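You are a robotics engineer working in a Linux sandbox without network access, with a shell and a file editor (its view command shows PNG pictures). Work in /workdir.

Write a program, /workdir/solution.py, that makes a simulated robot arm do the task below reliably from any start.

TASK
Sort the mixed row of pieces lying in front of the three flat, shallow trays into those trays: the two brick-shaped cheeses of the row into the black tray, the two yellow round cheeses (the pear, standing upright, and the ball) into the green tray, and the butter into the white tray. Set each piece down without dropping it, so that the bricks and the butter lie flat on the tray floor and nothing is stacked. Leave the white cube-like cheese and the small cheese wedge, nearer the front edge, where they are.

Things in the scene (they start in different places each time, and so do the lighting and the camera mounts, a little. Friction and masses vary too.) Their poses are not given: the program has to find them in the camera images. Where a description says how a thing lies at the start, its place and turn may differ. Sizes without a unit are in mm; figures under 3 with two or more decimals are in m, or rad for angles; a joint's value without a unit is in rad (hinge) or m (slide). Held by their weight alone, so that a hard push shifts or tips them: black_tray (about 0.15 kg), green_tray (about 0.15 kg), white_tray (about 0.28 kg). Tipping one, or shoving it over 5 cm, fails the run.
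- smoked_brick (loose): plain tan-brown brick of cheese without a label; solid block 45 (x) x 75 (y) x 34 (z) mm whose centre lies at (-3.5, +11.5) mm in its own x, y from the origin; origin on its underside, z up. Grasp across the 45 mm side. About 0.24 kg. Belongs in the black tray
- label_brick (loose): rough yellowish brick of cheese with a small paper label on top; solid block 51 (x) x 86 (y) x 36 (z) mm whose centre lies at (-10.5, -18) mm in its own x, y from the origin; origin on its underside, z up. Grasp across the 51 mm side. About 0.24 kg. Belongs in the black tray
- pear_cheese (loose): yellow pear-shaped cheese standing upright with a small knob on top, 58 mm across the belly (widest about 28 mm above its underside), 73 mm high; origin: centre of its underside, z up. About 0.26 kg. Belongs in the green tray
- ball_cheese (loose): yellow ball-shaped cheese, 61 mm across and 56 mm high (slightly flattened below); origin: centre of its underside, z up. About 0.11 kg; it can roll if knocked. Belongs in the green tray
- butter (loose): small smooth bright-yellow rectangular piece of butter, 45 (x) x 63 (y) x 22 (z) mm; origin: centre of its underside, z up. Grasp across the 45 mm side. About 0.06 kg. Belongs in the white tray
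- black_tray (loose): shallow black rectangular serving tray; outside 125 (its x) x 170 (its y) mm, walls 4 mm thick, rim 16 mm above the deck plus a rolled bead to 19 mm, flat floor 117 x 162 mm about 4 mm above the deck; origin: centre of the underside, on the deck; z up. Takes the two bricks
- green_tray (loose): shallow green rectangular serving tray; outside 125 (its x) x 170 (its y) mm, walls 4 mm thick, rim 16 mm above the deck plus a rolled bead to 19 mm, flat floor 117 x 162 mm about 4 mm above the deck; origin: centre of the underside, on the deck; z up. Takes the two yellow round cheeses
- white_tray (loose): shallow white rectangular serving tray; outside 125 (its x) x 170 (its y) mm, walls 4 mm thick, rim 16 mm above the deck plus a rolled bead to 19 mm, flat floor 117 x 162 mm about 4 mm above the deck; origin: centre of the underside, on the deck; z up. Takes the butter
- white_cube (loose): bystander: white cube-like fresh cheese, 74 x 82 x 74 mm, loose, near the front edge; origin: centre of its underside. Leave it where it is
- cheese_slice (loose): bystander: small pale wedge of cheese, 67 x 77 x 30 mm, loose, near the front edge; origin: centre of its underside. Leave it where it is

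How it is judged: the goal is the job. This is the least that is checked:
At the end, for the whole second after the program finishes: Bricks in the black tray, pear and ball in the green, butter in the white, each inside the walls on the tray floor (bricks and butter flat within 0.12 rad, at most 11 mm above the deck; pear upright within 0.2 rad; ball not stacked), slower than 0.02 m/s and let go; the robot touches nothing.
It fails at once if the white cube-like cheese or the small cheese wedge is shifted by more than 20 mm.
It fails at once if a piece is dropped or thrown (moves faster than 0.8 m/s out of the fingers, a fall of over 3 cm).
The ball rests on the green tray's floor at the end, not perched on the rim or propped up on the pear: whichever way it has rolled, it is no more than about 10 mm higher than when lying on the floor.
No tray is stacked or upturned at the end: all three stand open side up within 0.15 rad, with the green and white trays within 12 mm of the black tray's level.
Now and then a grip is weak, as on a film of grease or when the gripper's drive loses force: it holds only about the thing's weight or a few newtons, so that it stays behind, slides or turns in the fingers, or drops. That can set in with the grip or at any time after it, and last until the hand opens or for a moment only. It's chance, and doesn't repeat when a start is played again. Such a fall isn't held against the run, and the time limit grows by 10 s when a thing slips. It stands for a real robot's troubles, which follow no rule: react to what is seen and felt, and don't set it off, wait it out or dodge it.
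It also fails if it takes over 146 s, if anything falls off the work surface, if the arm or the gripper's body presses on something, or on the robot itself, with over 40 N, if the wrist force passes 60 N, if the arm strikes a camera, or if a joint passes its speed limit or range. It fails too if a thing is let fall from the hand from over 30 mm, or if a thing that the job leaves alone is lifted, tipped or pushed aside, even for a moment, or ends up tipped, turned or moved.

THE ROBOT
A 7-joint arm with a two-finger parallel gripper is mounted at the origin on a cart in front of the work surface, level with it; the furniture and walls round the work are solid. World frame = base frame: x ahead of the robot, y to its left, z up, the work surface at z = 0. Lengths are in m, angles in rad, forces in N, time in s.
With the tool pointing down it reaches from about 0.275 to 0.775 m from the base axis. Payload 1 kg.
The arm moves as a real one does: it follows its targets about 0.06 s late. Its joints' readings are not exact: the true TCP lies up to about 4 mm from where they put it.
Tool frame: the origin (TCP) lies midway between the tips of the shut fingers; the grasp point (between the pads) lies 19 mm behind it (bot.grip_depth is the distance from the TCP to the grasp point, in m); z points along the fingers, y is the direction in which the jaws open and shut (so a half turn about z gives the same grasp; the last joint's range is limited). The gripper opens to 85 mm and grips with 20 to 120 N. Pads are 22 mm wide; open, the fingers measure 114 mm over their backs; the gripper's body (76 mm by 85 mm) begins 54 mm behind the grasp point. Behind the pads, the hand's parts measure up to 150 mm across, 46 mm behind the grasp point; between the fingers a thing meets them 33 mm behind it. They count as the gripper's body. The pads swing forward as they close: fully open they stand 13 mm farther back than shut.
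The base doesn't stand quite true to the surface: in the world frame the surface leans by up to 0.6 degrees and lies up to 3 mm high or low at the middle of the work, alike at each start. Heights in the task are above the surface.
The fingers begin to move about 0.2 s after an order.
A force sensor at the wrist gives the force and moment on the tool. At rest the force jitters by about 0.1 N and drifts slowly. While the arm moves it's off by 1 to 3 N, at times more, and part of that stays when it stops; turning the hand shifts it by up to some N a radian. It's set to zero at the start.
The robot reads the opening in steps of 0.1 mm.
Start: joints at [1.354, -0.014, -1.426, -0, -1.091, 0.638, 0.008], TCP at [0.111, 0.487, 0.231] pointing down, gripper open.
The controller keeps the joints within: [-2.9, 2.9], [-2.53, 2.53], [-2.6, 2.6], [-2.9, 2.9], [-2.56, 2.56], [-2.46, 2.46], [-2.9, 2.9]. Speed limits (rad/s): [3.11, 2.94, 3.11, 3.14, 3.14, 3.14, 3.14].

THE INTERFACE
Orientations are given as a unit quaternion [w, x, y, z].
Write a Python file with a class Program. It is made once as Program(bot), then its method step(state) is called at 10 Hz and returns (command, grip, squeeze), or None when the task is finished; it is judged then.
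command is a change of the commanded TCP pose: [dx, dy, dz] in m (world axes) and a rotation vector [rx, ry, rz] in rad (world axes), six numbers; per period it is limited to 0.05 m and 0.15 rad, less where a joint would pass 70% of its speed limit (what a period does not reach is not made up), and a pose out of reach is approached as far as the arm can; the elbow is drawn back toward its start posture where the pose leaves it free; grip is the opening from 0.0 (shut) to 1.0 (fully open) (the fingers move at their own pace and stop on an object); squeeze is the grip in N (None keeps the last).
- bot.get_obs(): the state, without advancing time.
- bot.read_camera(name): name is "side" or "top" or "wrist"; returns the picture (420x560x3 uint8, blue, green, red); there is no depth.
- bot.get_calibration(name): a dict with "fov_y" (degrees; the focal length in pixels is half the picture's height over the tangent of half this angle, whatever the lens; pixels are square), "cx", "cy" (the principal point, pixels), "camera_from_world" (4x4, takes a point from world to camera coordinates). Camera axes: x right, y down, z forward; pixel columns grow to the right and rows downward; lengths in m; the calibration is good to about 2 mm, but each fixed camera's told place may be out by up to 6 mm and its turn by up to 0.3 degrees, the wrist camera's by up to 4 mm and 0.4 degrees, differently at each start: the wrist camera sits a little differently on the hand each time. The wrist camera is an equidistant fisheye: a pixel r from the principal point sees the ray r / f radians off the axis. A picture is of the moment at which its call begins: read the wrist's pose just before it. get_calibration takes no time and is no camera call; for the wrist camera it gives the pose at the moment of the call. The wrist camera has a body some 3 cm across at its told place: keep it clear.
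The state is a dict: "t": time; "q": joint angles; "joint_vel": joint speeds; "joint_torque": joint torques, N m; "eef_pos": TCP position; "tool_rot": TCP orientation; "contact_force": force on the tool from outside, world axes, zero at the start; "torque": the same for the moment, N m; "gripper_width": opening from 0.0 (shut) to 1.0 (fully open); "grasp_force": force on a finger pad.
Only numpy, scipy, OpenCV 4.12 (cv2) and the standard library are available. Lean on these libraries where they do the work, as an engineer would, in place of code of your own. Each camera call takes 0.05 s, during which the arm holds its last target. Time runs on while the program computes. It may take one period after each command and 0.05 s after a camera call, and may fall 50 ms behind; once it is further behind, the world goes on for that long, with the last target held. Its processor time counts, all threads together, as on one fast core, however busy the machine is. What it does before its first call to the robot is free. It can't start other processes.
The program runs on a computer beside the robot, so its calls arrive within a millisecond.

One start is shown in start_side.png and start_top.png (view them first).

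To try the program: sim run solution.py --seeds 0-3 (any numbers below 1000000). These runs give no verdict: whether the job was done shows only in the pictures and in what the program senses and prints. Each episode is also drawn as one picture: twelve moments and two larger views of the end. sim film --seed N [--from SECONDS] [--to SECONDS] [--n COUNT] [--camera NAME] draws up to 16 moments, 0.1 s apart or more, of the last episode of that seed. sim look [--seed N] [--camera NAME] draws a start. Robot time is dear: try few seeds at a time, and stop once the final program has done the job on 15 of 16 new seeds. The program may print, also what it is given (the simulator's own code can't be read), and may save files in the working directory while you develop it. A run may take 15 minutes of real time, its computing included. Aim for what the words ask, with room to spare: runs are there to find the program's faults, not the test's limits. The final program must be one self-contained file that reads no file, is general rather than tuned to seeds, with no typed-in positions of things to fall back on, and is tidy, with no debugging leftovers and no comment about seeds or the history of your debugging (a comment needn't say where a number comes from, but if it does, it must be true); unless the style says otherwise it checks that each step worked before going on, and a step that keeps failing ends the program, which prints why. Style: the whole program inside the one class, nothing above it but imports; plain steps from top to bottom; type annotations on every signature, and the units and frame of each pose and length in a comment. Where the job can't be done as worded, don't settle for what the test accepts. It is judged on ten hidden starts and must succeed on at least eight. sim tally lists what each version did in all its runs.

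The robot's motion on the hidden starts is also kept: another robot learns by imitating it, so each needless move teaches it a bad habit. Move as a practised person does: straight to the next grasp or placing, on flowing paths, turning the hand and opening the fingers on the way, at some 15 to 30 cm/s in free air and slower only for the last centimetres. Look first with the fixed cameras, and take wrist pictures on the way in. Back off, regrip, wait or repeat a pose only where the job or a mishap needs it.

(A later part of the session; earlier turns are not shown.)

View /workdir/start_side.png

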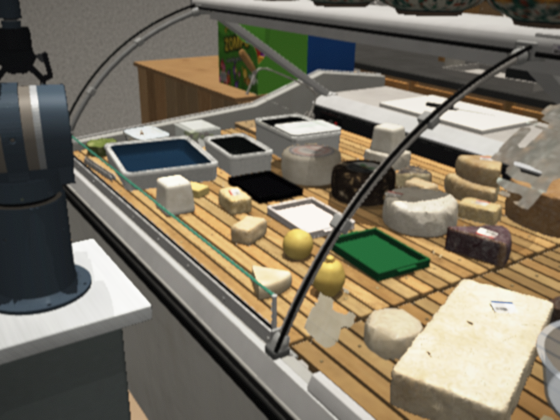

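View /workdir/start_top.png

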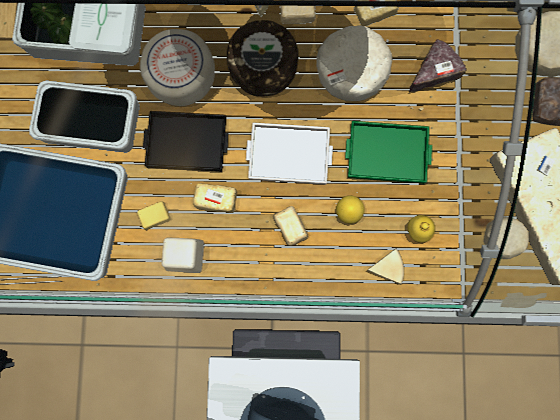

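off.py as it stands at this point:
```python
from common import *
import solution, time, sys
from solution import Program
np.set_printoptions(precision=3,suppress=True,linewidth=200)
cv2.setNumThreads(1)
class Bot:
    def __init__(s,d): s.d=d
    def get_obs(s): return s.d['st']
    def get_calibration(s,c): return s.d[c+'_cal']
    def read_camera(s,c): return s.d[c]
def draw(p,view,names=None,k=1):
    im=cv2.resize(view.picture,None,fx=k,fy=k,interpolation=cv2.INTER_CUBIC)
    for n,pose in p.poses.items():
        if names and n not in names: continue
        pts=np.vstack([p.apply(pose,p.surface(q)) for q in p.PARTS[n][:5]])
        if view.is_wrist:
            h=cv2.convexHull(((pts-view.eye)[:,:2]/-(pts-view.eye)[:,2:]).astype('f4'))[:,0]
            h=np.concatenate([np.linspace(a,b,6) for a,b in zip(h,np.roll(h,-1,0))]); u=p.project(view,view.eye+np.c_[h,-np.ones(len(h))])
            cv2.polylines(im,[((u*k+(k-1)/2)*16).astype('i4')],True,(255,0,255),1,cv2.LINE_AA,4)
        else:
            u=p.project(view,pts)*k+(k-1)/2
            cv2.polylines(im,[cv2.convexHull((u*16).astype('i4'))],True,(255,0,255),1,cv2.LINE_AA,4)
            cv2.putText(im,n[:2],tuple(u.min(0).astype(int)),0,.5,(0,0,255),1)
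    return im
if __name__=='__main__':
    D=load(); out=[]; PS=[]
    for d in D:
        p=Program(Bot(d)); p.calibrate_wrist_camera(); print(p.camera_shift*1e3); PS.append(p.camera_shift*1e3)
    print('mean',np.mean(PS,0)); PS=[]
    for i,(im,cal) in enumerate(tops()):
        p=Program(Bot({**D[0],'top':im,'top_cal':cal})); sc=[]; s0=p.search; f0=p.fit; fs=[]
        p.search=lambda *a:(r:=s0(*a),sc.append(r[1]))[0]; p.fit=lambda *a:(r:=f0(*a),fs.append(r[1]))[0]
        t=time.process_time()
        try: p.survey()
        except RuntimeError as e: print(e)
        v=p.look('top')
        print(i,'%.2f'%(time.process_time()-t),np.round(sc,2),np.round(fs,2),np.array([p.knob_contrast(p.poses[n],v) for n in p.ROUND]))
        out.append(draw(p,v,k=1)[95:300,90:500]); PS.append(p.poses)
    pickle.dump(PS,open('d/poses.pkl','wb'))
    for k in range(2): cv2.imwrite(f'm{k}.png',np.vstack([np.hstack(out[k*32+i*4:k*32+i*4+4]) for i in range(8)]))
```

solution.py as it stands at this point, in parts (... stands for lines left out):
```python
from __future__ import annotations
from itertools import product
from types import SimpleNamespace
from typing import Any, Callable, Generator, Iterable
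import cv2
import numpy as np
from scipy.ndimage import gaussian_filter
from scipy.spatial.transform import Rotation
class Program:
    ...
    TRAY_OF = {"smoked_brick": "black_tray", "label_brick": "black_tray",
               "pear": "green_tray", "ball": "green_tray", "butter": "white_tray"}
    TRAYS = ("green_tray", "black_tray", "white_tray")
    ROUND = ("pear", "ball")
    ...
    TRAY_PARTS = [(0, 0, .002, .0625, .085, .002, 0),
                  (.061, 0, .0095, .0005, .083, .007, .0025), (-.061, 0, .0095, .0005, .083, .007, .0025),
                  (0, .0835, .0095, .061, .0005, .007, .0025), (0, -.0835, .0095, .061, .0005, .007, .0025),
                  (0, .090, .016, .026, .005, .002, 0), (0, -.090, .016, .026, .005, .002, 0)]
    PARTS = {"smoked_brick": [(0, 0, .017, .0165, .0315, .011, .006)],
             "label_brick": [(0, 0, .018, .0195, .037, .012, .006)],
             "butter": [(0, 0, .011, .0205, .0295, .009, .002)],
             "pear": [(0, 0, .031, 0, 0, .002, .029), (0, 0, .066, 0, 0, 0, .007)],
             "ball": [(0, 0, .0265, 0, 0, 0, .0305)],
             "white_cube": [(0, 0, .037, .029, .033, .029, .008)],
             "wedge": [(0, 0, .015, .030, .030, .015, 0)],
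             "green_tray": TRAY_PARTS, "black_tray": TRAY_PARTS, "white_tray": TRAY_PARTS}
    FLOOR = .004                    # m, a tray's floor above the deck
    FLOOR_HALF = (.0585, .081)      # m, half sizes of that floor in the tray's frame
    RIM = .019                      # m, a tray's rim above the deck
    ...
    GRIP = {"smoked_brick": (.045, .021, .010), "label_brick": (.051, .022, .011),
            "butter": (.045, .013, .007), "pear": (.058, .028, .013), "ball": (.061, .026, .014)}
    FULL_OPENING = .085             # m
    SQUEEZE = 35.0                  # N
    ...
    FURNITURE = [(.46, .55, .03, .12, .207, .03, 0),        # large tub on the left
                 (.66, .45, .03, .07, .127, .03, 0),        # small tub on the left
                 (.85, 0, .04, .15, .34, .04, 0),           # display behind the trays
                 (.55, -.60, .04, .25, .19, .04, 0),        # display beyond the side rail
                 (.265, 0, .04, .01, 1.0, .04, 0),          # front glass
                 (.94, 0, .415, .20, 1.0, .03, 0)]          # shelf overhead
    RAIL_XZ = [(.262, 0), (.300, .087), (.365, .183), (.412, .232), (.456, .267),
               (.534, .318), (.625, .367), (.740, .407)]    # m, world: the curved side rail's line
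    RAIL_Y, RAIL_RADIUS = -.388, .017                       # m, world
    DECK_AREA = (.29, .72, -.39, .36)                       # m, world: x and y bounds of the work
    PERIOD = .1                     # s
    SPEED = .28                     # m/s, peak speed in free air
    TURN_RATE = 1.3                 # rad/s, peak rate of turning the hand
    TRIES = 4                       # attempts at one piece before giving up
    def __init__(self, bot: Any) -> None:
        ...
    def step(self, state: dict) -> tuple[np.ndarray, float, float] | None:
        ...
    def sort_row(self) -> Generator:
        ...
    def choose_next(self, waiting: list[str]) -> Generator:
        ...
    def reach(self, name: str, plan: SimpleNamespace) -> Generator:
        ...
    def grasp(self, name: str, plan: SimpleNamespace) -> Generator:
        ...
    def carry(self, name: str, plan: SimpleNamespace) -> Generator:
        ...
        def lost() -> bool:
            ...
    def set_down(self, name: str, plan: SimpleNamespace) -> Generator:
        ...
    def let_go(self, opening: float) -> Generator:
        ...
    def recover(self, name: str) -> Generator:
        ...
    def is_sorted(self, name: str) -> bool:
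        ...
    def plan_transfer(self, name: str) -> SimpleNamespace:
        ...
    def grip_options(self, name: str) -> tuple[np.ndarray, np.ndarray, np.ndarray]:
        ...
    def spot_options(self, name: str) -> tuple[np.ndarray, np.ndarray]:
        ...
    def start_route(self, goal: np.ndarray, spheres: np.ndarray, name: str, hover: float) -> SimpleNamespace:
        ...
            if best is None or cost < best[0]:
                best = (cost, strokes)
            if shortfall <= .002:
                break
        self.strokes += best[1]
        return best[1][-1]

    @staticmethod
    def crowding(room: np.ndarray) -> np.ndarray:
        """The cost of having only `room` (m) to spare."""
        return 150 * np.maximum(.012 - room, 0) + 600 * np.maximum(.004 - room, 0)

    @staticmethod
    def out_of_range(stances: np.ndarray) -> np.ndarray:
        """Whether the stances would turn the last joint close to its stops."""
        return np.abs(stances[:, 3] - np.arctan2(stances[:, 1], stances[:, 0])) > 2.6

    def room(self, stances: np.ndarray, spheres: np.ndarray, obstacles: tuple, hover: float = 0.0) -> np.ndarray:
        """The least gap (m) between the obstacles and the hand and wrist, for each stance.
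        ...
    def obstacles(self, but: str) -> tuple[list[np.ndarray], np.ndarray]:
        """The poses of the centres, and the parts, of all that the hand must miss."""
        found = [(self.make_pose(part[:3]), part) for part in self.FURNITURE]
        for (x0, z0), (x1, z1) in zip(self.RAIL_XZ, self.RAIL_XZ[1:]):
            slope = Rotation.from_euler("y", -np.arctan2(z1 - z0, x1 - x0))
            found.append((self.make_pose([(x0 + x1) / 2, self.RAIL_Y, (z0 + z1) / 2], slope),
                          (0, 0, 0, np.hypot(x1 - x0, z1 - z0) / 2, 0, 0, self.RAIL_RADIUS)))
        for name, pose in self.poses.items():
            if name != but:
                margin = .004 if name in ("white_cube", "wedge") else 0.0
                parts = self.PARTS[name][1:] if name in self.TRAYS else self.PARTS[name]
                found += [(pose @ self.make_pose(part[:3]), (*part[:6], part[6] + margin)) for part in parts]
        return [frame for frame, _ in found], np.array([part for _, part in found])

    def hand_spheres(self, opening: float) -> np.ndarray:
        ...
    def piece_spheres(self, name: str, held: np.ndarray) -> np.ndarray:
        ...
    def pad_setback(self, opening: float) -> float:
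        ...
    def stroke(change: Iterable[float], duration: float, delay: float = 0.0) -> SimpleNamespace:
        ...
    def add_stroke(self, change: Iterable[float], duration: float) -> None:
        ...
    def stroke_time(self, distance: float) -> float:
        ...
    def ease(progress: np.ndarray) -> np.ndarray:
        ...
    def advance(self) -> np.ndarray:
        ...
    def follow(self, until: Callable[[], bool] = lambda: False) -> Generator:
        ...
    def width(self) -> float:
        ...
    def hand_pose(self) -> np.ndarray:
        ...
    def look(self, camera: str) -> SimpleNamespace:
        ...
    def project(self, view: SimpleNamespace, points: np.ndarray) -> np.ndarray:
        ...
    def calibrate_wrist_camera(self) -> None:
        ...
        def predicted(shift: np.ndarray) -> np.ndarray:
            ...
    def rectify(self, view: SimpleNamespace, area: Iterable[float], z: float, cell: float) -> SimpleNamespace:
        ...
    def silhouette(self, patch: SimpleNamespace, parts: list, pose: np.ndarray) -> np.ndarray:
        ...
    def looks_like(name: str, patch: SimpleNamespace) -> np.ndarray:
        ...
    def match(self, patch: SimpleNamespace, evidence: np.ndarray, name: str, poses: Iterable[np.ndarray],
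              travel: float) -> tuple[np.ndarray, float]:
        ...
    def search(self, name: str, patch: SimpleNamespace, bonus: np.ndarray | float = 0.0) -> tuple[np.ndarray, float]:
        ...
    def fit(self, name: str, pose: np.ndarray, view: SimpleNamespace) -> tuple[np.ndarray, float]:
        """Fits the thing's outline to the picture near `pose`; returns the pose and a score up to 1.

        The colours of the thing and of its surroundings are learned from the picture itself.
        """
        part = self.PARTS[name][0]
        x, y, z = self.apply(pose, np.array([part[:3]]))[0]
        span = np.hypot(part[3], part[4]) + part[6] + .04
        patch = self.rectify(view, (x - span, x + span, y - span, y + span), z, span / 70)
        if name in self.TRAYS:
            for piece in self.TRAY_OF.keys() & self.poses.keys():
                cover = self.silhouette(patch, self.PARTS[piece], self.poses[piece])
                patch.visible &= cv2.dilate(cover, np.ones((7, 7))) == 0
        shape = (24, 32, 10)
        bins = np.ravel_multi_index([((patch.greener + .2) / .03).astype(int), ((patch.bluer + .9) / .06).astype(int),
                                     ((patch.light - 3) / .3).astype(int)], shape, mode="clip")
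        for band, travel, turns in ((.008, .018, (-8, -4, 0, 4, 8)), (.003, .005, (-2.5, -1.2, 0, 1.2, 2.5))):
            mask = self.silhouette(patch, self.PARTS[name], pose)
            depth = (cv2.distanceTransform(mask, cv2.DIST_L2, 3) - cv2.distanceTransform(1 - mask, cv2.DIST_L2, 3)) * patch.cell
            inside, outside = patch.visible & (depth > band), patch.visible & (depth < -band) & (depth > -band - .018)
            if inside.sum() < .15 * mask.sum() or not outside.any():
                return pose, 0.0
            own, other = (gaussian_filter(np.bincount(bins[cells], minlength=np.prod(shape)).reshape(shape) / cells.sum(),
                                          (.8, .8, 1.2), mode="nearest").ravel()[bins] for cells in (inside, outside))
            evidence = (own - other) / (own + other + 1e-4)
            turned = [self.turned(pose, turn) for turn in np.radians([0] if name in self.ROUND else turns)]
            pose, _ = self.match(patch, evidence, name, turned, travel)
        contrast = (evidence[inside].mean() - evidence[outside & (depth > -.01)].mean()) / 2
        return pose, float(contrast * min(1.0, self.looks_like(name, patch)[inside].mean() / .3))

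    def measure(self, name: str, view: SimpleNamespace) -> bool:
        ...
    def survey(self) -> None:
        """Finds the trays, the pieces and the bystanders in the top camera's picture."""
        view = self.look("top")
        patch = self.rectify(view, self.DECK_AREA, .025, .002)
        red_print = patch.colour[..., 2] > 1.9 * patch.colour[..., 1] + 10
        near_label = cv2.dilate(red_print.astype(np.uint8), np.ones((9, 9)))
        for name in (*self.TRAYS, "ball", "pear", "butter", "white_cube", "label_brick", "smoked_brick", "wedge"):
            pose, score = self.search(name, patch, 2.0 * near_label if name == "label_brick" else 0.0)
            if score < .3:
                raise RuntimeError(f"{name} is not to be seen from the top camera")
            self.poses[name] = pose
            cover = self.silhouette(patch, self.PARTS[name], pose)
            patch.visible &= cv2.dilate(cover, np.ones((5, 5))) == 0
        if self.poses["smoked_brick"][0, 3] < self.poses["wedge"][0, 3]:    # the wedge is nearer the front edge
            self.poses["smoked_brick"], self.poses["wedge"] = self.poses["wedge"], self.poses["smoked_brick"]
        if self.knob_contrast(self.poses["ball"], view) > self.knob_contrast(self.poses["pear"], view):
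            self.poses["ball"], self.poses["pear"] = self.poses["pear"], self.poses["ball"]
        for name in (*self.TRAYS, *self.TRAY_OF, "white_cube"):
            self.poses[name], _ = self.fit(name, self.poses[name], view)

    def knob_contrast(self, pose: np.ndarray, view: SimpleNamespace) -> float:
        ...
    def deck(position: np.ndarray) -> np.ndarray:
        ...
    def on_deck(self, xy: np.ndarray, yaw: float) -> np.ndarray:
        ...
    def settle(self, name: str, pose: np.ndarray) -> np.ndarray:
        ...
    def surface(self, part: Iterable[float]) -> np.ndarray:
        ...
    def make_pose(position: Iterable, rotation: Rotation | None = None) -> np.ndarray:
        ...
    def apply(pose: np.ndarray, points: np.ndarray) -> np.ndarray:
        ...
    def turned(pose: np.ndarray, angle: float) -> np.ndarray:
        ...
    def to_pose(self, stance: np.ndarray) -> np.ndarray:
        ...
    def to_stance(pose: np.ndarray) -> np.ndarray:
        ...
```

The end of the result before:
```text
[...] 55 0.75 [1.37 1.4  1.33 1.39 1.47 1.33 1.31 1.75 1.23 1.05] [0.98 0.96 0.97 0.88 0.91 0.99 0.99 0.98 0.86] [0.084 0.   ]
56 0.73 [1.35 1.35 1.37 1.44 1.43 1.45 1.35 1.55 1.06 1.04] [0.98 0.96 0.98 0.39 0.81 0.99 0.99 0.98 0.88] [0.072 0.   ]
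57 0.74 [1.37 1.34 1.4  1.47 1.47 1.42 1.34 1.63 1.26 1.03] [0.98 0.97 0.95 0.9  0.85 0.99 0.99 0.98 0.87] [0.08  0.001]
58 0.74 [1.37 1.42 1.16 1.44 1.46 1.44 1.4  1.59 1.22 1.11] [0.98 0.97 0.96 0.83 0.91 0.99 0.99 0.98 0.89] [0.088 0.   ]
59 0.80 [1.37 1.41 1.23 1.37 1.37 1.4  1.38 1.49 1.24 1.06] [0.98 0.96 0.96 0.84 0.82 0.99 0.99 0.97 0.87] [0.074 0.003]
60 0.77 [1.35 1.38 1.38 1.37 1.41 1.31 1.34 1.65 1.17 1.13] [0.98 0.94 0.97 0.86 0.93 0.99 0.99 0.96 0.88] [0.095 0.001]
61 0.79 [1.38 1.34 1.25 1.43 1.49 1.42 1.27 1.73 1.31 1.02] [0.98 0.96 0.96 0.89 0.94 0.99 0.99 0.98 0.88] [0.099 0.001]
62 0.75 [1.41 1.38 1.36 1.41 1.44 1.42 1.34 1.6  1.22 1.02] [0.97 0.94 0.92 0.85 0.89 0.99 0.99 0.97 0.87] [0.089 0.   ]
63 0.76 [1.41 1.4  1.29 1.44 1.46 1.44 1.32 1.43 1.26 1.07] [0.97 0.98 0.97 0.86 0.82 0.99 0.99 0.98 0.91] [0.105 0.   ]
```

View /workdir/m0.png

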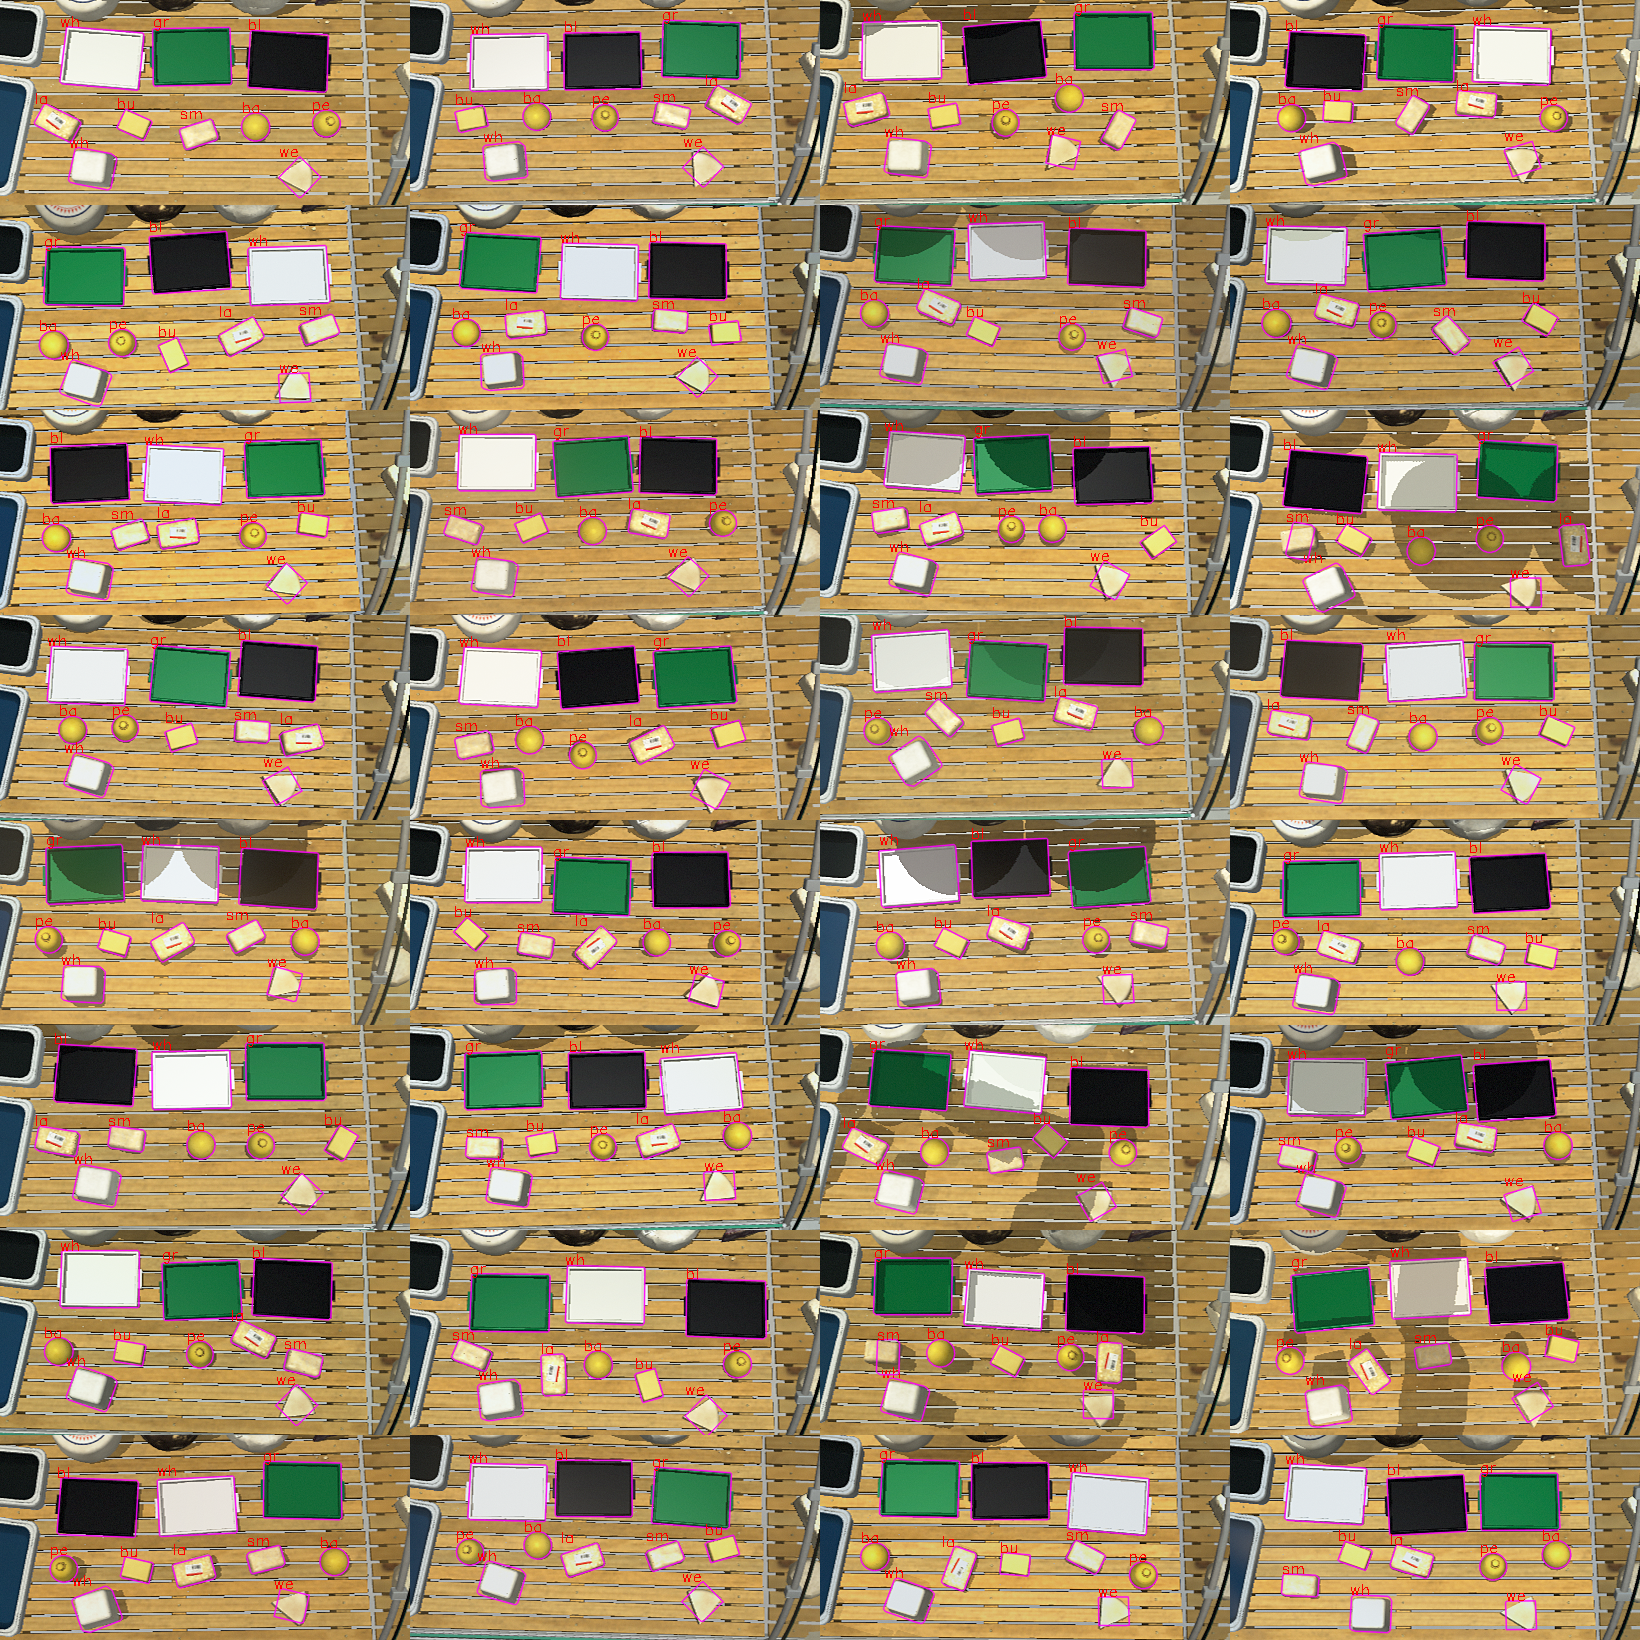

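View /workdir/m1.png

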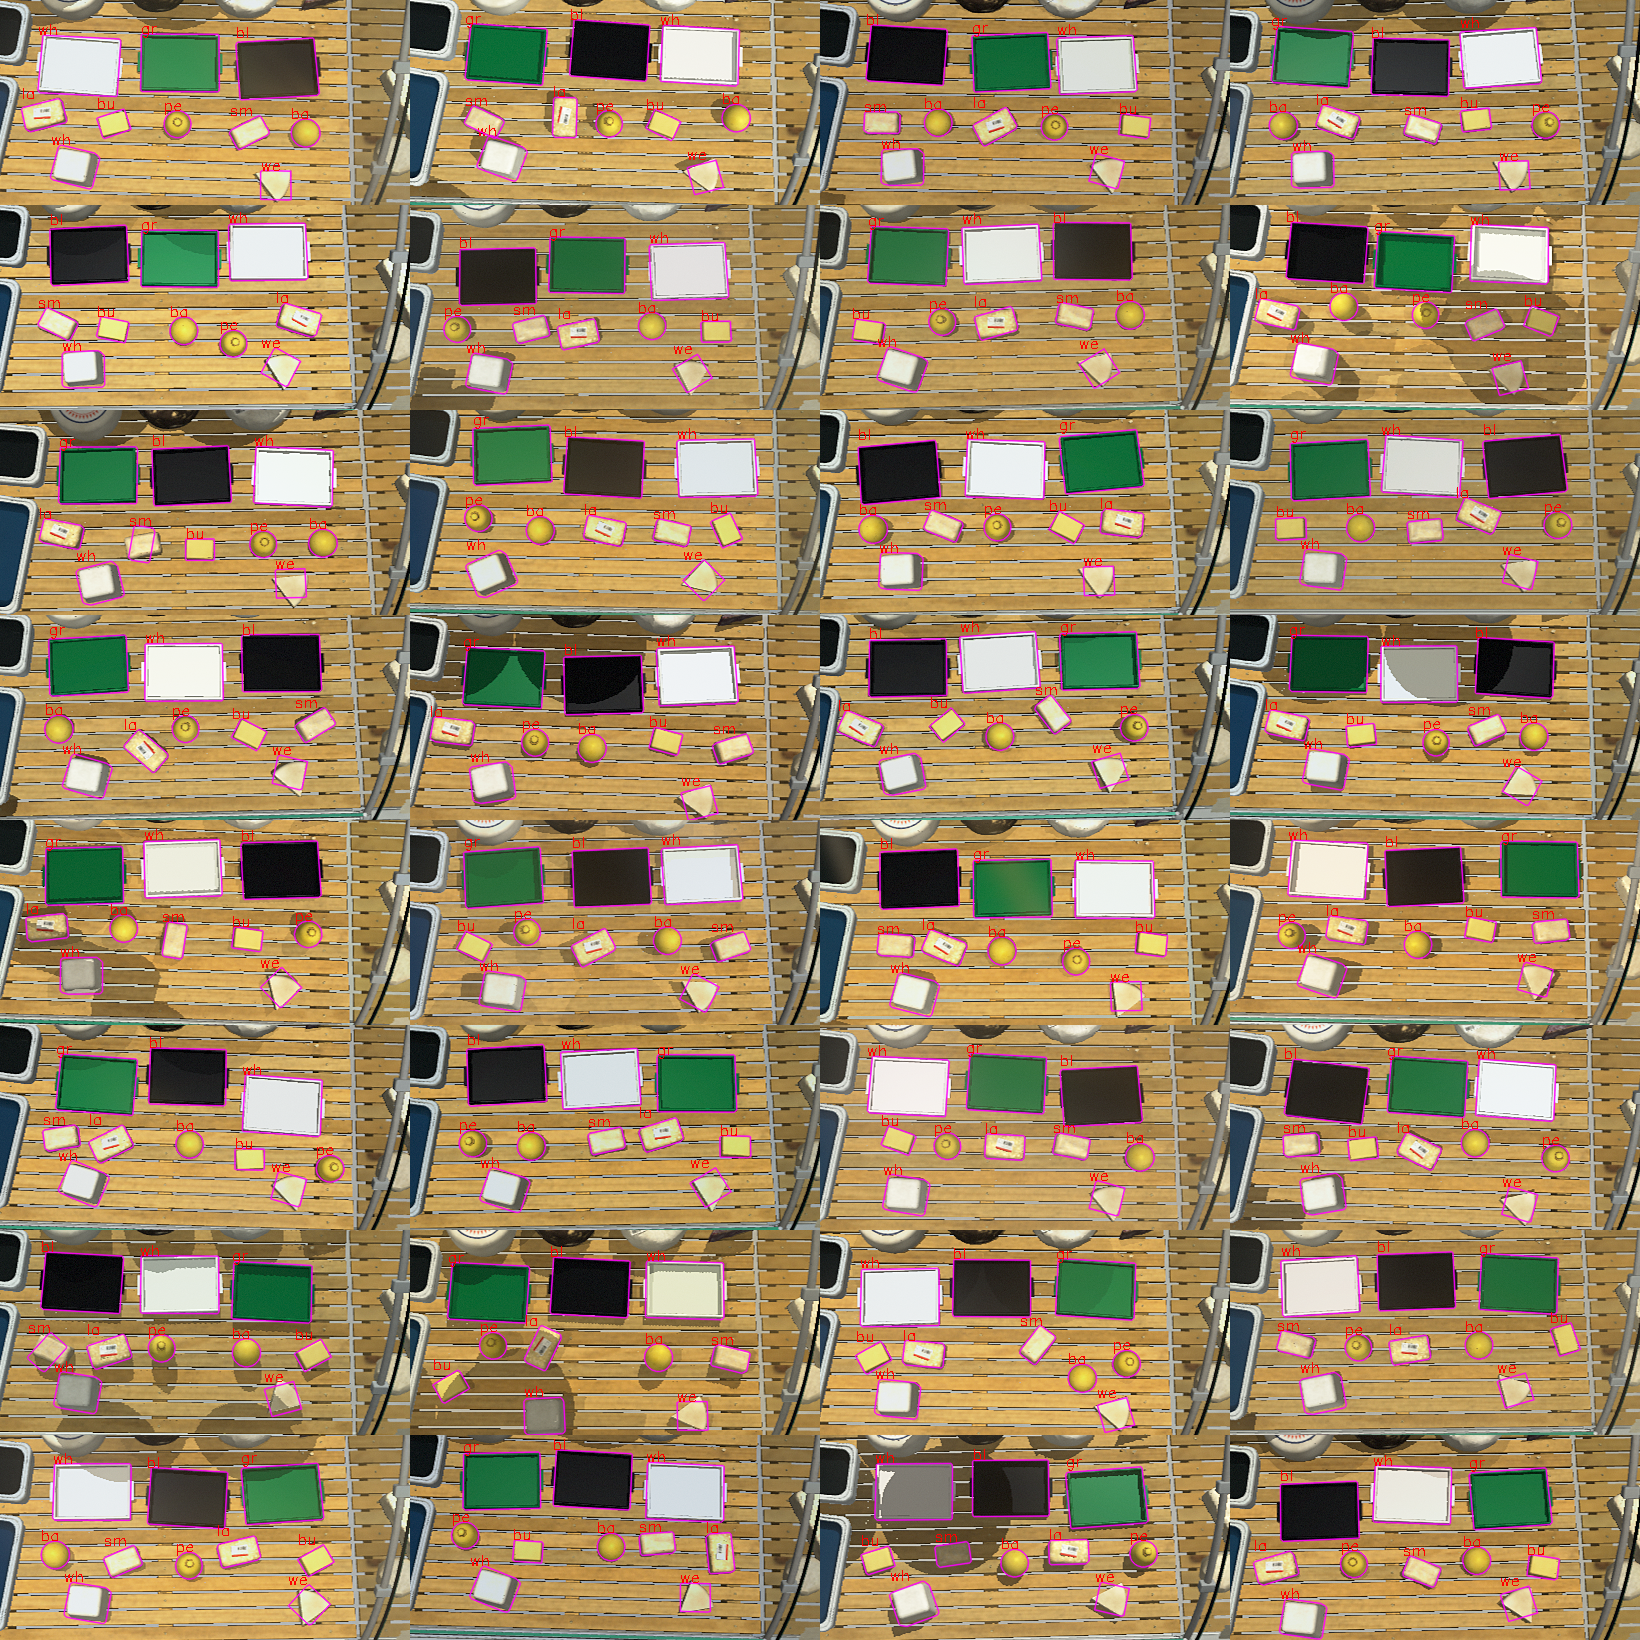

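```bash
cd /workdir; python3 - <<'E'
s=open('solution.py').read()
a=s.index('        for name in (*self.TRAYS, "ball", "pear", "butter"'); b=s.index('        if self.knob_contrast(self.poses["ball"]')
s=s[:a]+'''
        def find(name: str, bonus: np.ndarray | float = 0.0) -> np.ndarray:
            pose, score = self.search(name, patch, bonus)
            if score < .4:
                raise RuntimeError(f"{name} is not to be seen from the top camera")
            self.hide(patch, name, pose)
            return pose

        for name in (*self.TRAYS, "ball", "pear", "butter", "white_cube"):
            self.poses[name] = find(name)
        self.poses["label_brick"] = find("label_brick", 2.0 * near_label)
        # Two pale things are left; the wedge is the one nearer the front edge.
        unclaimed = patch.visible.copy()
        self.poses["wedge"] = min(find("wedge"), find("wedge"), key=lambda pose: pose[0, 3])
        patch.visible = unclaimed
        self.hide(patch, "wedge", self.poses["wedge"])
        self.poses["smoked_brick"] = find("smoked_brick")
'''+s[b:]
s=s.replace('''                cover = self.silhouette(patch, self.PARTS[piece], self.poses[piece])
                patch.visible &= cv2.dilate(cover, np.ones((7, 7))) == 0
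''','''                self.hide(patch, piece, self.poses[piece])
''')
s=s.replace('''    @staticmethod
    def looks_like''','''    def hide(self, patch: SimpleNamespace, name: str, pose: np.ndarray) -> None:
        """Leaves the thing at `pose`, and a rim of 5 mm around it, out of the patch."""
        size = 2 * round(.005 / patch.cell) + 1
        patch.visible &= cv2.dilate(self.silhouette(patch, self.PARTS[name], pose), np.ones((size, size))) == 0

    @staticmethod
    def looks_like''')
s=s.replace('margin = .004 if name in ("white_cube", "wedge") else 0.0','margin = {"white_cube": .003, "wedge": .012}.get(name, 0.0)')
open('solution.py','w').write(s)
E
cat > dry.py <<'E'
from off import *
from scipy.spatial.transform import Rotation as R
PS=pickle.load(open('d/poses.pkl','rb')); D=load()
def run(i,verbose=False):
    class P(Program):
        def survey(s): s.poses={k:v.copy() for k,v in PS[i].items()}
        def calibrate_wrist_camera(s): pass
        def look(s,c): return None
        def measure(s,n,v): return True
        def reach(s,n,plan):
            s.cur=(n,plan); s.ph='reach'; s.plans.append((n,plan)); return (yield from super().reach(n,plan))
        def carry(s,n,plan):
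            s.ph='carry'; return (yield from super().carry(n,plan))
    p=P(None); p.plans=[]; p.cur=None; p.ph=''; st=dict(D[0]['st']); t=0; cpu=[]; mr=[]; path=[]
    while True:
        t0=time.process_time(); r=p.step(st); cpu.append(time.process_time()-t0)
        if r is None: break
        t+=.1; T=p.to_pose(p.stance); w=p.opening; f=0; gf=0
        if w==0: w=p.cur[1].width; gf=30; f=10 if p.ph=='carry' and abs(p.stance[:2]-p.cur[1].place[:2]).max()<.002 and p.stance[2]<p.cur[1].place[2] else 0
        st=dict(t=t,eef_pos=T[:3,3],tool_rot=R.from_matrix(T[:3,:3]).as_quat(scalar_first=True),gripper_width=w/.085,grasp_force=gf,contact_force=np.array([0,0,f]))
        if p.cur:
            sp=p.hand_spheres(w)
            if p.opening==0: sp=np.vstack([sp,p.piece_spheres(p.cur[0],p.cur[1].held)])
            ob=p.obstacles(p.cur[0]); k=len(p.FURNITURE)+7
            mr.append((p.room(p.stance[None],sp,ob)[0],p.room(p.stance[None],sp,(ob[0][5:k],ob[1][5:k]))[0],t,p.cur[0],p.ph))
        path.append(r[0])
    path=np.array(path); m=min(mr)
    print(i,'T %.1f cpu %.3f'%(t,max(cpu)),'room %.1f %s %s rail %.1f'%(m[0]*1e3,m[3][:2],m[4],min(x[1] for x in mr)*1e3),'v %.2f w %.2f'%(np.linalg.norm(path[:,:3],axis=1).max()*10,np.linalg.norm(path[:,3:],axis=1).max()*10),
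      ' | '.join('%s %d>%d t%d>%d c%d'%(n[:2],np.degrees(q.pick[3]),np.degrees(q.place[3]),np.degrees(np.hypot(*q.pick[4:])),np.degrees(np.hypot(*q.place[4:])),q.clearance*1e3) for n,q in p.plans))
import builtins
solution.print=lambda s:None if s.startswith('All') else builtins.print(s)
for i in range(len(PS)): run(i)
E
OMP_NUM_THREADS=1 python3 off.py | tail -64 | awk '{print $13}' | sort | head -3; OMP_NUM_THREADS=1 python3 dry.py
```

```text
1.06]
1.06]
1.1
0 T 28.8 cpu 0.037 room -5.6 la reach rail 16.9 v 0.30 w 1.29 la 64>-3 t6>6 c6 | ba -59>-58 t0>0 c13 | sm -72>-93 t6>6 c19 | pe -120>-118 t6>6 c13 | bu -114>-124 t12>12 c12
1 T 27.2 cpu 0.036 room 5.0 la carry rail 23.6 v 0.30 w 1.30 bu 103>89 t0>0 c10 | ba 105>102 t0>0 c11 | sm 76>0 t0>0 c6 | pe -59>-62 t12>12 c15 | la -120>-90 t12>12 c16
2 T 27.7 cpu 0.037 room -10.4 la reach rail 17.5 v 0.30 w 1.30 la 105>4 t0>0 c6 | pe 59>58 t0>0 c13 | ba 59>58 t12>12 c14 | sm -30>-85 t0>0 c19 | bu -79>-90 t0>0 c18
3 T 32.7 cpu 0.043 room 5.0 bu reach rail 13.2 v 0.29 w 1.30 ba 75>71 t0>0 c13 | sm -32>-4 t0>0 c6 | bu -93>-94 t17>17 c4 | la -96>-94 t0>0 c9 | pe -105>-108 t12>12 c10
4 T 28.7 cpu 0.038 room 4.5 la carry rail 25.0 v 0.30 w 1.30 ba 75>72 t0>0 c13 | pe 89>87 t0>0 c13 | bu 21>29 t0>0 c17 | sm -73>1 t6>6 c6 | la -62>1 t0>0 c4
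5 T 27.8 cpu 0.039 room 6.6 la carry rail 17.7 v 0.29 w 1.31 ba 75>70 t0>0 c12 | la 96>-2 t12>12 c6 | sm 83>87 t6>6 c10 | bu 96>87 t0>0 c17 | pe 89>85 t0>0 c16
6 T 26.9 cpu 0.035 room 6.5 la carry rail 25.7 v 0.29 w 1.30 ba 75>73 t0>0 c14 | la 68>-1 t0>0 c6 | sm 72>88 t12>12 c15 | pe 89>88 t0>0 c16 | bu 68>63 t0>0 c11
7 T 30.8 cpu 0.040 room 6.5 la carry rail 11.6 v 0.29 w 1.29 ba 75>79 t0>0 c13 | pe 75>79 t0>0 c16 | la 73>-2 t0>0 c6 | bu 55>58 t6>6 c11 | sm 42>87 t6>6 c12
8 T 28.9 cpu 0.035 room 6.1 la carry rail 15.9 v 0.29 w 1.30 ba 75>75 t0>0 c14 | pe 75>75 t12>12 c16 | bu 78>85 t6>6 c15 | la 99>1 t0>0 c6 | sm -69>-88 t0>0 c19
9 T 28.0 cpu 0.036 room 5.0 la carry rail 21.8 v 0.30 w 1.30 sm 70>-3 t0>0 c6 | la 78>86 t6>6 c17 | pe 89>92 t6>6 c16 | ba 89>92 t0>0 c13 | bu 111>118 t0>0 c14
10 T 32.8 cpu 0.037 room 5.0 la carry rail 21.9 v 0.30 w 1.30 sm 99>1 t0>0 c6 | ba 59>63 t0>0 c13 | pe 59>63 t0>0 c12 | la 111>91 t6>6 c16 | bu -55>-63 t6>6 c11
11 T 28.2 cpu 0.035 room 4.5 la carry rail 13.2 v 0.30 w 1.30 sm 105>-3 t0>0 c6 | bu 58>58 t24>24 c9 | ba 59>56 t0>0 c13 | pe 59>56 t6>6 c14 | la 5>-3 t4>0 c4
12 T 27.6 cpu 0.030 room 5.0 la carry rail 30.0 v 0.29 w 1.30 ba 75>71 t0>0 c11 | bu 110>118 t0>0 c20 | pe 119>116 t0>0 c11 | sm 87>-3 t0>0 c6 | la -73>-93 t6>6 c12
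13 T 30.4 cpu 0.033 room 5.0 la carry rail 24.5 v 0.30 w 1.30 sm 103>3 t7>0 c7 | pe 59>62 t0>0 c13 | la 115>93 t0>0 c17 | ba 105>107 t6>6 c12 | bu 105>115 t6>6 c19
14 T 31.1 cpu 0.037 room 2.8 la carry rail 2.8 v 0.29 w 1.30 pe 75>70 t0>0 c16 | bu 105>122 t0>0 c15 | sm 46>-2 t7>0 c6 | la 72>-2 t0>0 c4 | ba 29>55 t0>0 c11
15 T 27.2 cpu 0.039 room 4.5 sm carry rail 10.1 v 0.30 w 1.30 la 80>-3 t0>0 c6 | sm -21>-3 t0>0 c4 | ba -59>-61 t0>0 c13 | pe -59>-61 t6>6 c15 | bu -115>-117 t6>6 c10
16 T 28.3 cpu 0.039 room 6.1 la carry rail 10.0 v 0.29 w 1.30 pe 59>63 t0>0 c13 | bu 72>58 t24>24 c8 | la -58>-3 t0>0 c6 | sm -62>-93 t6>6 c10 | ba -59>-56 t6>6 c14
17 T 27.8 cpu 0.037 room 5.0 la carry rail 16.2 v 0.30 w 1.29 bu 51>31 t0>0 c19 | sm 79>1 t0>0 c6 | ba 59>58 t0>0 c13 | la 137>91 t6>6 c5 | pe 89>88 t6>6 c16
18 T 28.9 cpu 0.055 room 4.5 la carry rail 21.0 v 0.29 w 1.30 ba 75>76 t0>0 c14 | pe 75>76 t6>6 c16 | sm 73>0 t6>6 c6 | la 70>0 t0>0 c4 | bu 59>62 t7>0 c7
19 T 27.0 cpu 0.038 room 7.5 sm carry rail 13.7 v 0.29 w 1.30 pe 75>76 t0>0 c11 | la 73>2 t7>0 c7 | sm 68>92 t6>6 c12 | bu 76>61 t0>0 c13 | ba 59>61 t0>0 c15
20 T 28.3 cpu 0.038 room -2.3 la reach rail 20.1 v 0.30 w 1.30 la 80>-4 t0>0 c6 | sm 81>85 t12>12 c10 | ba 59>58 t0>0 c12 | pe 59>58 t6>6 c12 | bu -34>-30 t6>6 c20
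21 T 31.1 cpu 0.047 room 5.0 la carry rail 18.2 v 0.30 w 1.30 sm 86>-1 t0>0 c6 | pe -59>-59 t0>0 c13 | bu -79>-87 t0>0 c18 | ba -59>-59 t6>6 c11 | la -71>-91 t0>0 c17
22 T 29.5 cpu 0.031 room 2.1 la reach rail 13.1 v 0.30 w 1.29 la 65>-1 t0>0 c6 | bu 48>56 t0>0 c13 | sm 99>88 t12>11 c20 | pe 59>57 t0>0 c12 | ba 90>57 t6>6 c11
23 T 29.0 cpu 0.035 room 5.0 la carry rail 17.1 v 0.30 w 1.30 sm 76>2 t0>0 c6 | la 79>92 t9>6 c7 | ba 89>94 t6>6 c13 | bu 66>58 t0>0 c20 | pe 105>109 t0>0 c16
24 T 27.9 cpu 0.037 room -4.9 sm reach rail 19.9 v 0.29 w 1.30 ba 75>78 t0>0 c13 | la 64>-2 t0>0 c6 | pe -59>-56 t0>0 c15 | bu -98>-118 t11>12 c13 | sm -101>-92 t9>6 c-4
25 T 31.6 cpu 0.034 room 5.0 la carry rail 7.7 v 0.30 w 1.31 sm 69>-2 t12>12 c6 | pe 59>59 t6>6 c13 | la 3>87 t18>17 c15 | bu 16>28 t0>0 c30 | ba 59>59 t0>0 c15
26 T 30.1 cpu 0.031 room 5.0 la carry rail 17.7 v 0.30 w 1.30 sm 88>-1 t0>0 c6 | pe -59>-58 t0>0 c12 | ba -59>-58 t6>6 c12 | bu -117>-122 t0>0 c20 | la -2>-91 t6>6 c17
27 T 29.3 cpu 0.037 room 4.8 la reach rail 8.8 v 0.29 w 1.29 pe 75>79 t0>0 c16 | la 33>2 t25>24 c4 | ba 29>64 t0>0 c15 | sm 98>92 t6>6 c10 | bu 74>61 t6>6 c8
28 T 30.5 cpu 0.034 room 5.0 la carry rail 12.0 v 0.29 w 1.29 pe 59>57 t6>6 c12 | sm 102>-3 t0>0 c6 | bu 76>61 t0>0 c16 | la 103>86 t0>0 c17 | ba 89>117 t12>12 c13
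29 T 31.5 cpu 0.036 room 4.6 bu reach rail 18.7 v 0.29 w 1.30 pe 75>71 t0>0 c16 | sm 111>1 t0>0 c6 | ba -59>-63 t6>6 c11 | bu -73>-60 t11>12 c4 | la -70>-88 t0>0 c17
30 T 30.6 cpu 0.035 room 6.1 la carry rail 19.3 v 0.29 w 1.30 ba 75>73 t0>0 c12 | la -19>0 t0>0 c6 | bu 85>85 t0>0 c18 | sm 61>89 t0>0 c16 | pe 105>103 t0>0 c11
31 T 27.1 cpu 0.035 room 5.0 la carry rail 13.8 v 0.30 w 1.30 sm 87>2 t0>0 c6 | la 72>92 t0>0 c17 | pe 89>89 t0>0 c16 | ba 89>89 t6>6 c9 | bu 70>55 t0>0 c20
32 T 27.5 cpu 0.037 room 2.3 la reach rail 12.6 v 0.30 w 1.30 la 106>4 t0>0 c6 | sm -61>-85 t6>6 c17 | ba -59>-58 t0>0 c12 | pe -59>-58 t0>0 c15 | bu -69>-62 t0>0 c15
33 T 29.8 cpu 0.036 room -1.5 sm carry rail 17.1 v 0.30 w 1.29 sm 65>-3 t0>0 c6 | la 0>-3 t0>0 c4 | pe -59>-63 t0>0 c13 | bu -115>-122 t0>0 c20 | ba -105>-108 t12>12 c12
34 T 27.8 cpu 0.035 room 4.5 la carry rail 13.7 v 0.30 w 1.29 sm 90>-2 t7>6 c6 | ba -59>-56 t0>0 c13 | la -60>-2 t0>0 c4 | pe -59>-56 t0>0 c15 | bu -98>-87 t6>6 c14
35 T 28.5 cpu 0.037 room 7.5 sm carry rail 14.2 v 0.29 w 1.30 ba 59>53 t0>0 c13 | la 70>-3 t7>0 c7 | sm 70>86 t0>0 c19 | bu 93>91 t0>0 c18 | pe 59>53 t0>0 c10
36 T 28.5 cpu 0.035 room 4.5 la carry rail 14.7 v 0.30 w 1.30 sm 62>2 t0>0 c6 | bu 77>29 t18>18 c7 | la 72>2 t0>0 c4 | ba 59>58 t0>0 c13 | pe 59>58 t0>0 c15
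37 T 27.8 cpu 0.035 room 6.5 la carry rail 25.7 v 0.29 w 1.30 pe 75>73 t0>0 c12 | la 102>1 t0>0 c6 | sm -75>-88 t0>0 c17 | ba -90>-91 t0>0 c13 | bu -90>-88 t6>6 c15
38 T 28.8 cpu 0.037 room 6.1 la carry rail 14.1 v 0.30 w 1.30 bu 80>61 t0>0 c16 | la 105>-2 t0>0 c6 | sm 76>87 t6>6 c8 | ba 59>56 t6>6 c12 | pe 59>56 t0>0 c13
39 T 28.4 cpu 0.033 room -9.4 la reach rail 19.8 v 0.30 w 1.30 la 78>-2 t0>0 c6 | ba -59>-62 t0>0 c13 | pe -59>-62 t0>0 c14 | sm -66>-92 t0>0 c15 | bu -111>-121 t6>6 c15
40 T 30.8 cpu 0.035 room -3.5 la reach rail 15.9 v 0.30 w 1.30 la 77>1 t0>0 c6 | sm -77>-88 t0>0 c12 | bu -91>-94 t0>0 c18 | ba -120>-121 t0>0 c11 | pe -120>-121 t0>0 c15
41 T 26.5 cpu 0.037 room 6.5 la carry rail 16.2 v 0.29 w 1.30 pe 59>63 t0>0 c13 | ba 59>63 t6>6 c11 | la 78>-2 t0>0 c6 | sm 77>87 t0>0 c19 | bu 24>31 t0>0 c16
42 T 29.6 cpu 0.037 room 6.5 la carry rail 12.0 v 0.29 w 1.30 ba 75>79 t0>0 c11 | bu 58>57 t0>0 c20 | pe 59>64 t12>12 c15 | la 81>4 t0>0 c6 | sm 66>94 t0>0 c11
43 T 28.4 cpu 0.034 room 5.0 la carry rail 22.9 v 0.30 w 1.30 bu 92>85 t0>0 c17 | sm 95>4 t0>0 c6 | la 66>94 t11>12 c6 | pe 89>92 t6>6 c16 | ba 89>92 t0>0 c14
44 T 29.0 cpu 0.035 room 6.1 la carry rail 15.1 v 0.29 w 1.29 ba 75>76 t0>0 c12 | la 47>-1 t0>0 c6 | bu 59>58 t0>0 c20 | pe 59>61 t0>0 c15 | sm -60>-91 t6>6 c15
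45 T 27.3 cpu 0.037 room -14.5 la reach rail 15.2 v 0.30 w 1.29 la 84>2 t0>0 c6 | ba 59>58 t0>0 c13 | pe 75>73 t0>0 c16 | bu 76>63 t0>0 c12 | sm 109>92 t6>6 c19
46 T 26.7 cpu 0.040 room -12.1 la reach rail 20.4 v 0.30 w 1.30 la 66>0 t6>6 c6 | bu -50>-57 t0>0 c20 | sm -144>-90 t0>0 c19 | ba -90>-90 t0>0 c11 | pe -75>-75 t18>18 c15
47 T 29.0 cpu 0.035 room -5.5 la reach rail 25.7 v 0.30 w 1.30 la 79>-2 t0>0 c6 | sm -66>-92 t6>6 c17 | ba -90>-90 t0>0 c12 | bu -83>-88 t0>0 c15 | pe -90>-90 t0>0 c13
48 T 32.4 cpu 0.030 room 0.1 la reach rail 3.2 v 0.30 w 1.30 la 98>3 t0>0 c6 | bu 83>63 t0>0 c14 | ba 75>78 t0>0 c14 | pe 75>78 t6>6 c16 | sm -7>3 t0>4 c2
49 T 30.7 cpu 0.038 room 6.5 la carry rail 11.0 v 0.30 w 1.30 bu 62>61 t0>0 c13 | ba 59>62 t6>6 c10 | pe 45>47 t0>0 c9 | la -62>1 t0>0 c6 | sm -72>-88 t0>0 c7
50 T 26.9 cpu 0.038 room 4.5 la carry rail 10.2 v 0.30 w 1.30 sm 85>1 t6>6 c6 | la 68>1 t3>0 c4 | ba 59>59 t0>0 c13 | pe 59>59 t0>0 c15 | bu 81>88 t6>6 c10
51 T 30.5 cpu 0.057 room 5.0 la carry rail 15.6 v 0.29 w 1.29 pe 59>59 t6>6 c12 | sm 96>3 t6>6 c6 | ba -14>-74 t18>18 c12 | bu -99>-91 t0>0 c16 | la -96>-86 t4>0 c9
52 T 28.9 cpu 0.041 room 5.0 la carry rail 12.6 v 0.30 w 1.29 sm 101>0 t6>6 c6 | ba 59>57 t0>0 c13 | la 118>89 t0>0 c7 | bu 89>87 t0>0 c17 | pe 89>87 t0>0 c10
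53 T 30.7 cpu 0.037 room 6.5 la carry rail 12.6 v 0.29 w 1.30 pe 75>73 t0>0 c16 | la 106>2 t0>0 c6 | ba -59>-61 t6>6 c12 | bu -92>-88 t12>12 c13 | sm -79>-87 t0>0 c7
54 T 26.9 cpu 0.035 room 5.3 sm reach rail 10.7 v 0.30 w 1.30 bu 69>57 t0>0 c14 | pe 59>56 t0>0 c13 | la 87>3 t0>0 c6 | sm 78>93 t6>6 c5 | ba 89>116 t0>0 c10
55 T 31.1 cpu 0.046 room 5.0 la carry rail 16.1 v 0.30 w 1.30 sm 95>-6 t6>6 c6 | bu -83>-63 t0>0 c11 | ba -59>-62 t6>6 c12 | la -114>-96 t0>0 c17 | pe -45>-47 t6>6 c9
56 T 27.0 cpu 0.040 room 5.0 la carry rail 27.3 v 0.30 w 1.30 sm 65>-2 t0>0 c6 | la -71>-92 t0>0 c14 | pe -90>-92 t0>0 c16 | ba -90>-92 t6>6 c13 | bu -61>-60 t6>6 c19
57 T 30.9 cpu 0.038 room 1.6 bu reach rail 12.5 v 0.31 w 1.30 bu 121>118 t4>0 c4 | ba 119>117 t0>0 c13 | pe 119>117 t0>0 c15 | la -24>-2 t0>0 c6 | sm 76>-2 t4>0 c4
58 T 25.8 cpu 0.043 room 4.5 sm carry rail 10.8 v 0.30 w 1.23 bu 119>121 t25>24 c10 | la 86>0 t23>24 c6 | sm -37>0 t0>0 c4 | ba 59>56 t0>0 c11 | pe 59>56 t6>6 c13
59 T 30.8 cpu 0.037 room 5.0 la carry rail 17.0 v 0.30 w 1.30 sm 76>1 t0>0 c6 | la -80>-88 t0>0 c11 | ba -90>-94 t0>0 c14 | bu 16>3 t12>12 c17 | pe 30>55 t12>11 c15
60 T 30.7 cpu 0.038 room 6.5 la carry rail 28.1 v 0.29 w 1.30 ba 75>77 t0>0 c14 | la 102>-4 t0>0 c6 | pe -59>-57 t12>12 c15 | bu -61>-61 t6>6 c16 | sm -67>-94 t0>0 c19
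61 T 29.5 cpu 0.041 room 4.5 la carry rail 23.6 v 0.29 w 1.30 pe 75>77 t0>0 c16 | bu 87>88 t7>0 c9 | sm 95>-1 t0>0 c6 | ba -59>-57 t0>0 c15 | la 5>-1 t6>6 c4
62 T 26.4 cpu 0.038 room 5.0 la carry rail 15.2 v 0.30 w 1.30 bu 106>118 t0>0 c15 | sm 96>-1 t0>0 c6 | ba -59>-57 t0>0 c13 | la -90>-91 t0>0 c7 | pe -120>-117 t12>12 c15
63 T 27.6 cpu 0.035 room -0.4 la reach rail 11.7 v 0.30 w 1.30 la 106>1 t3>0 c7 | pe 59>62 t0>0 c13 | ba 59>62 t12>12 c14 | bu 80>56 t0>0 c6 | sm 68>91 t0>0 c19
```

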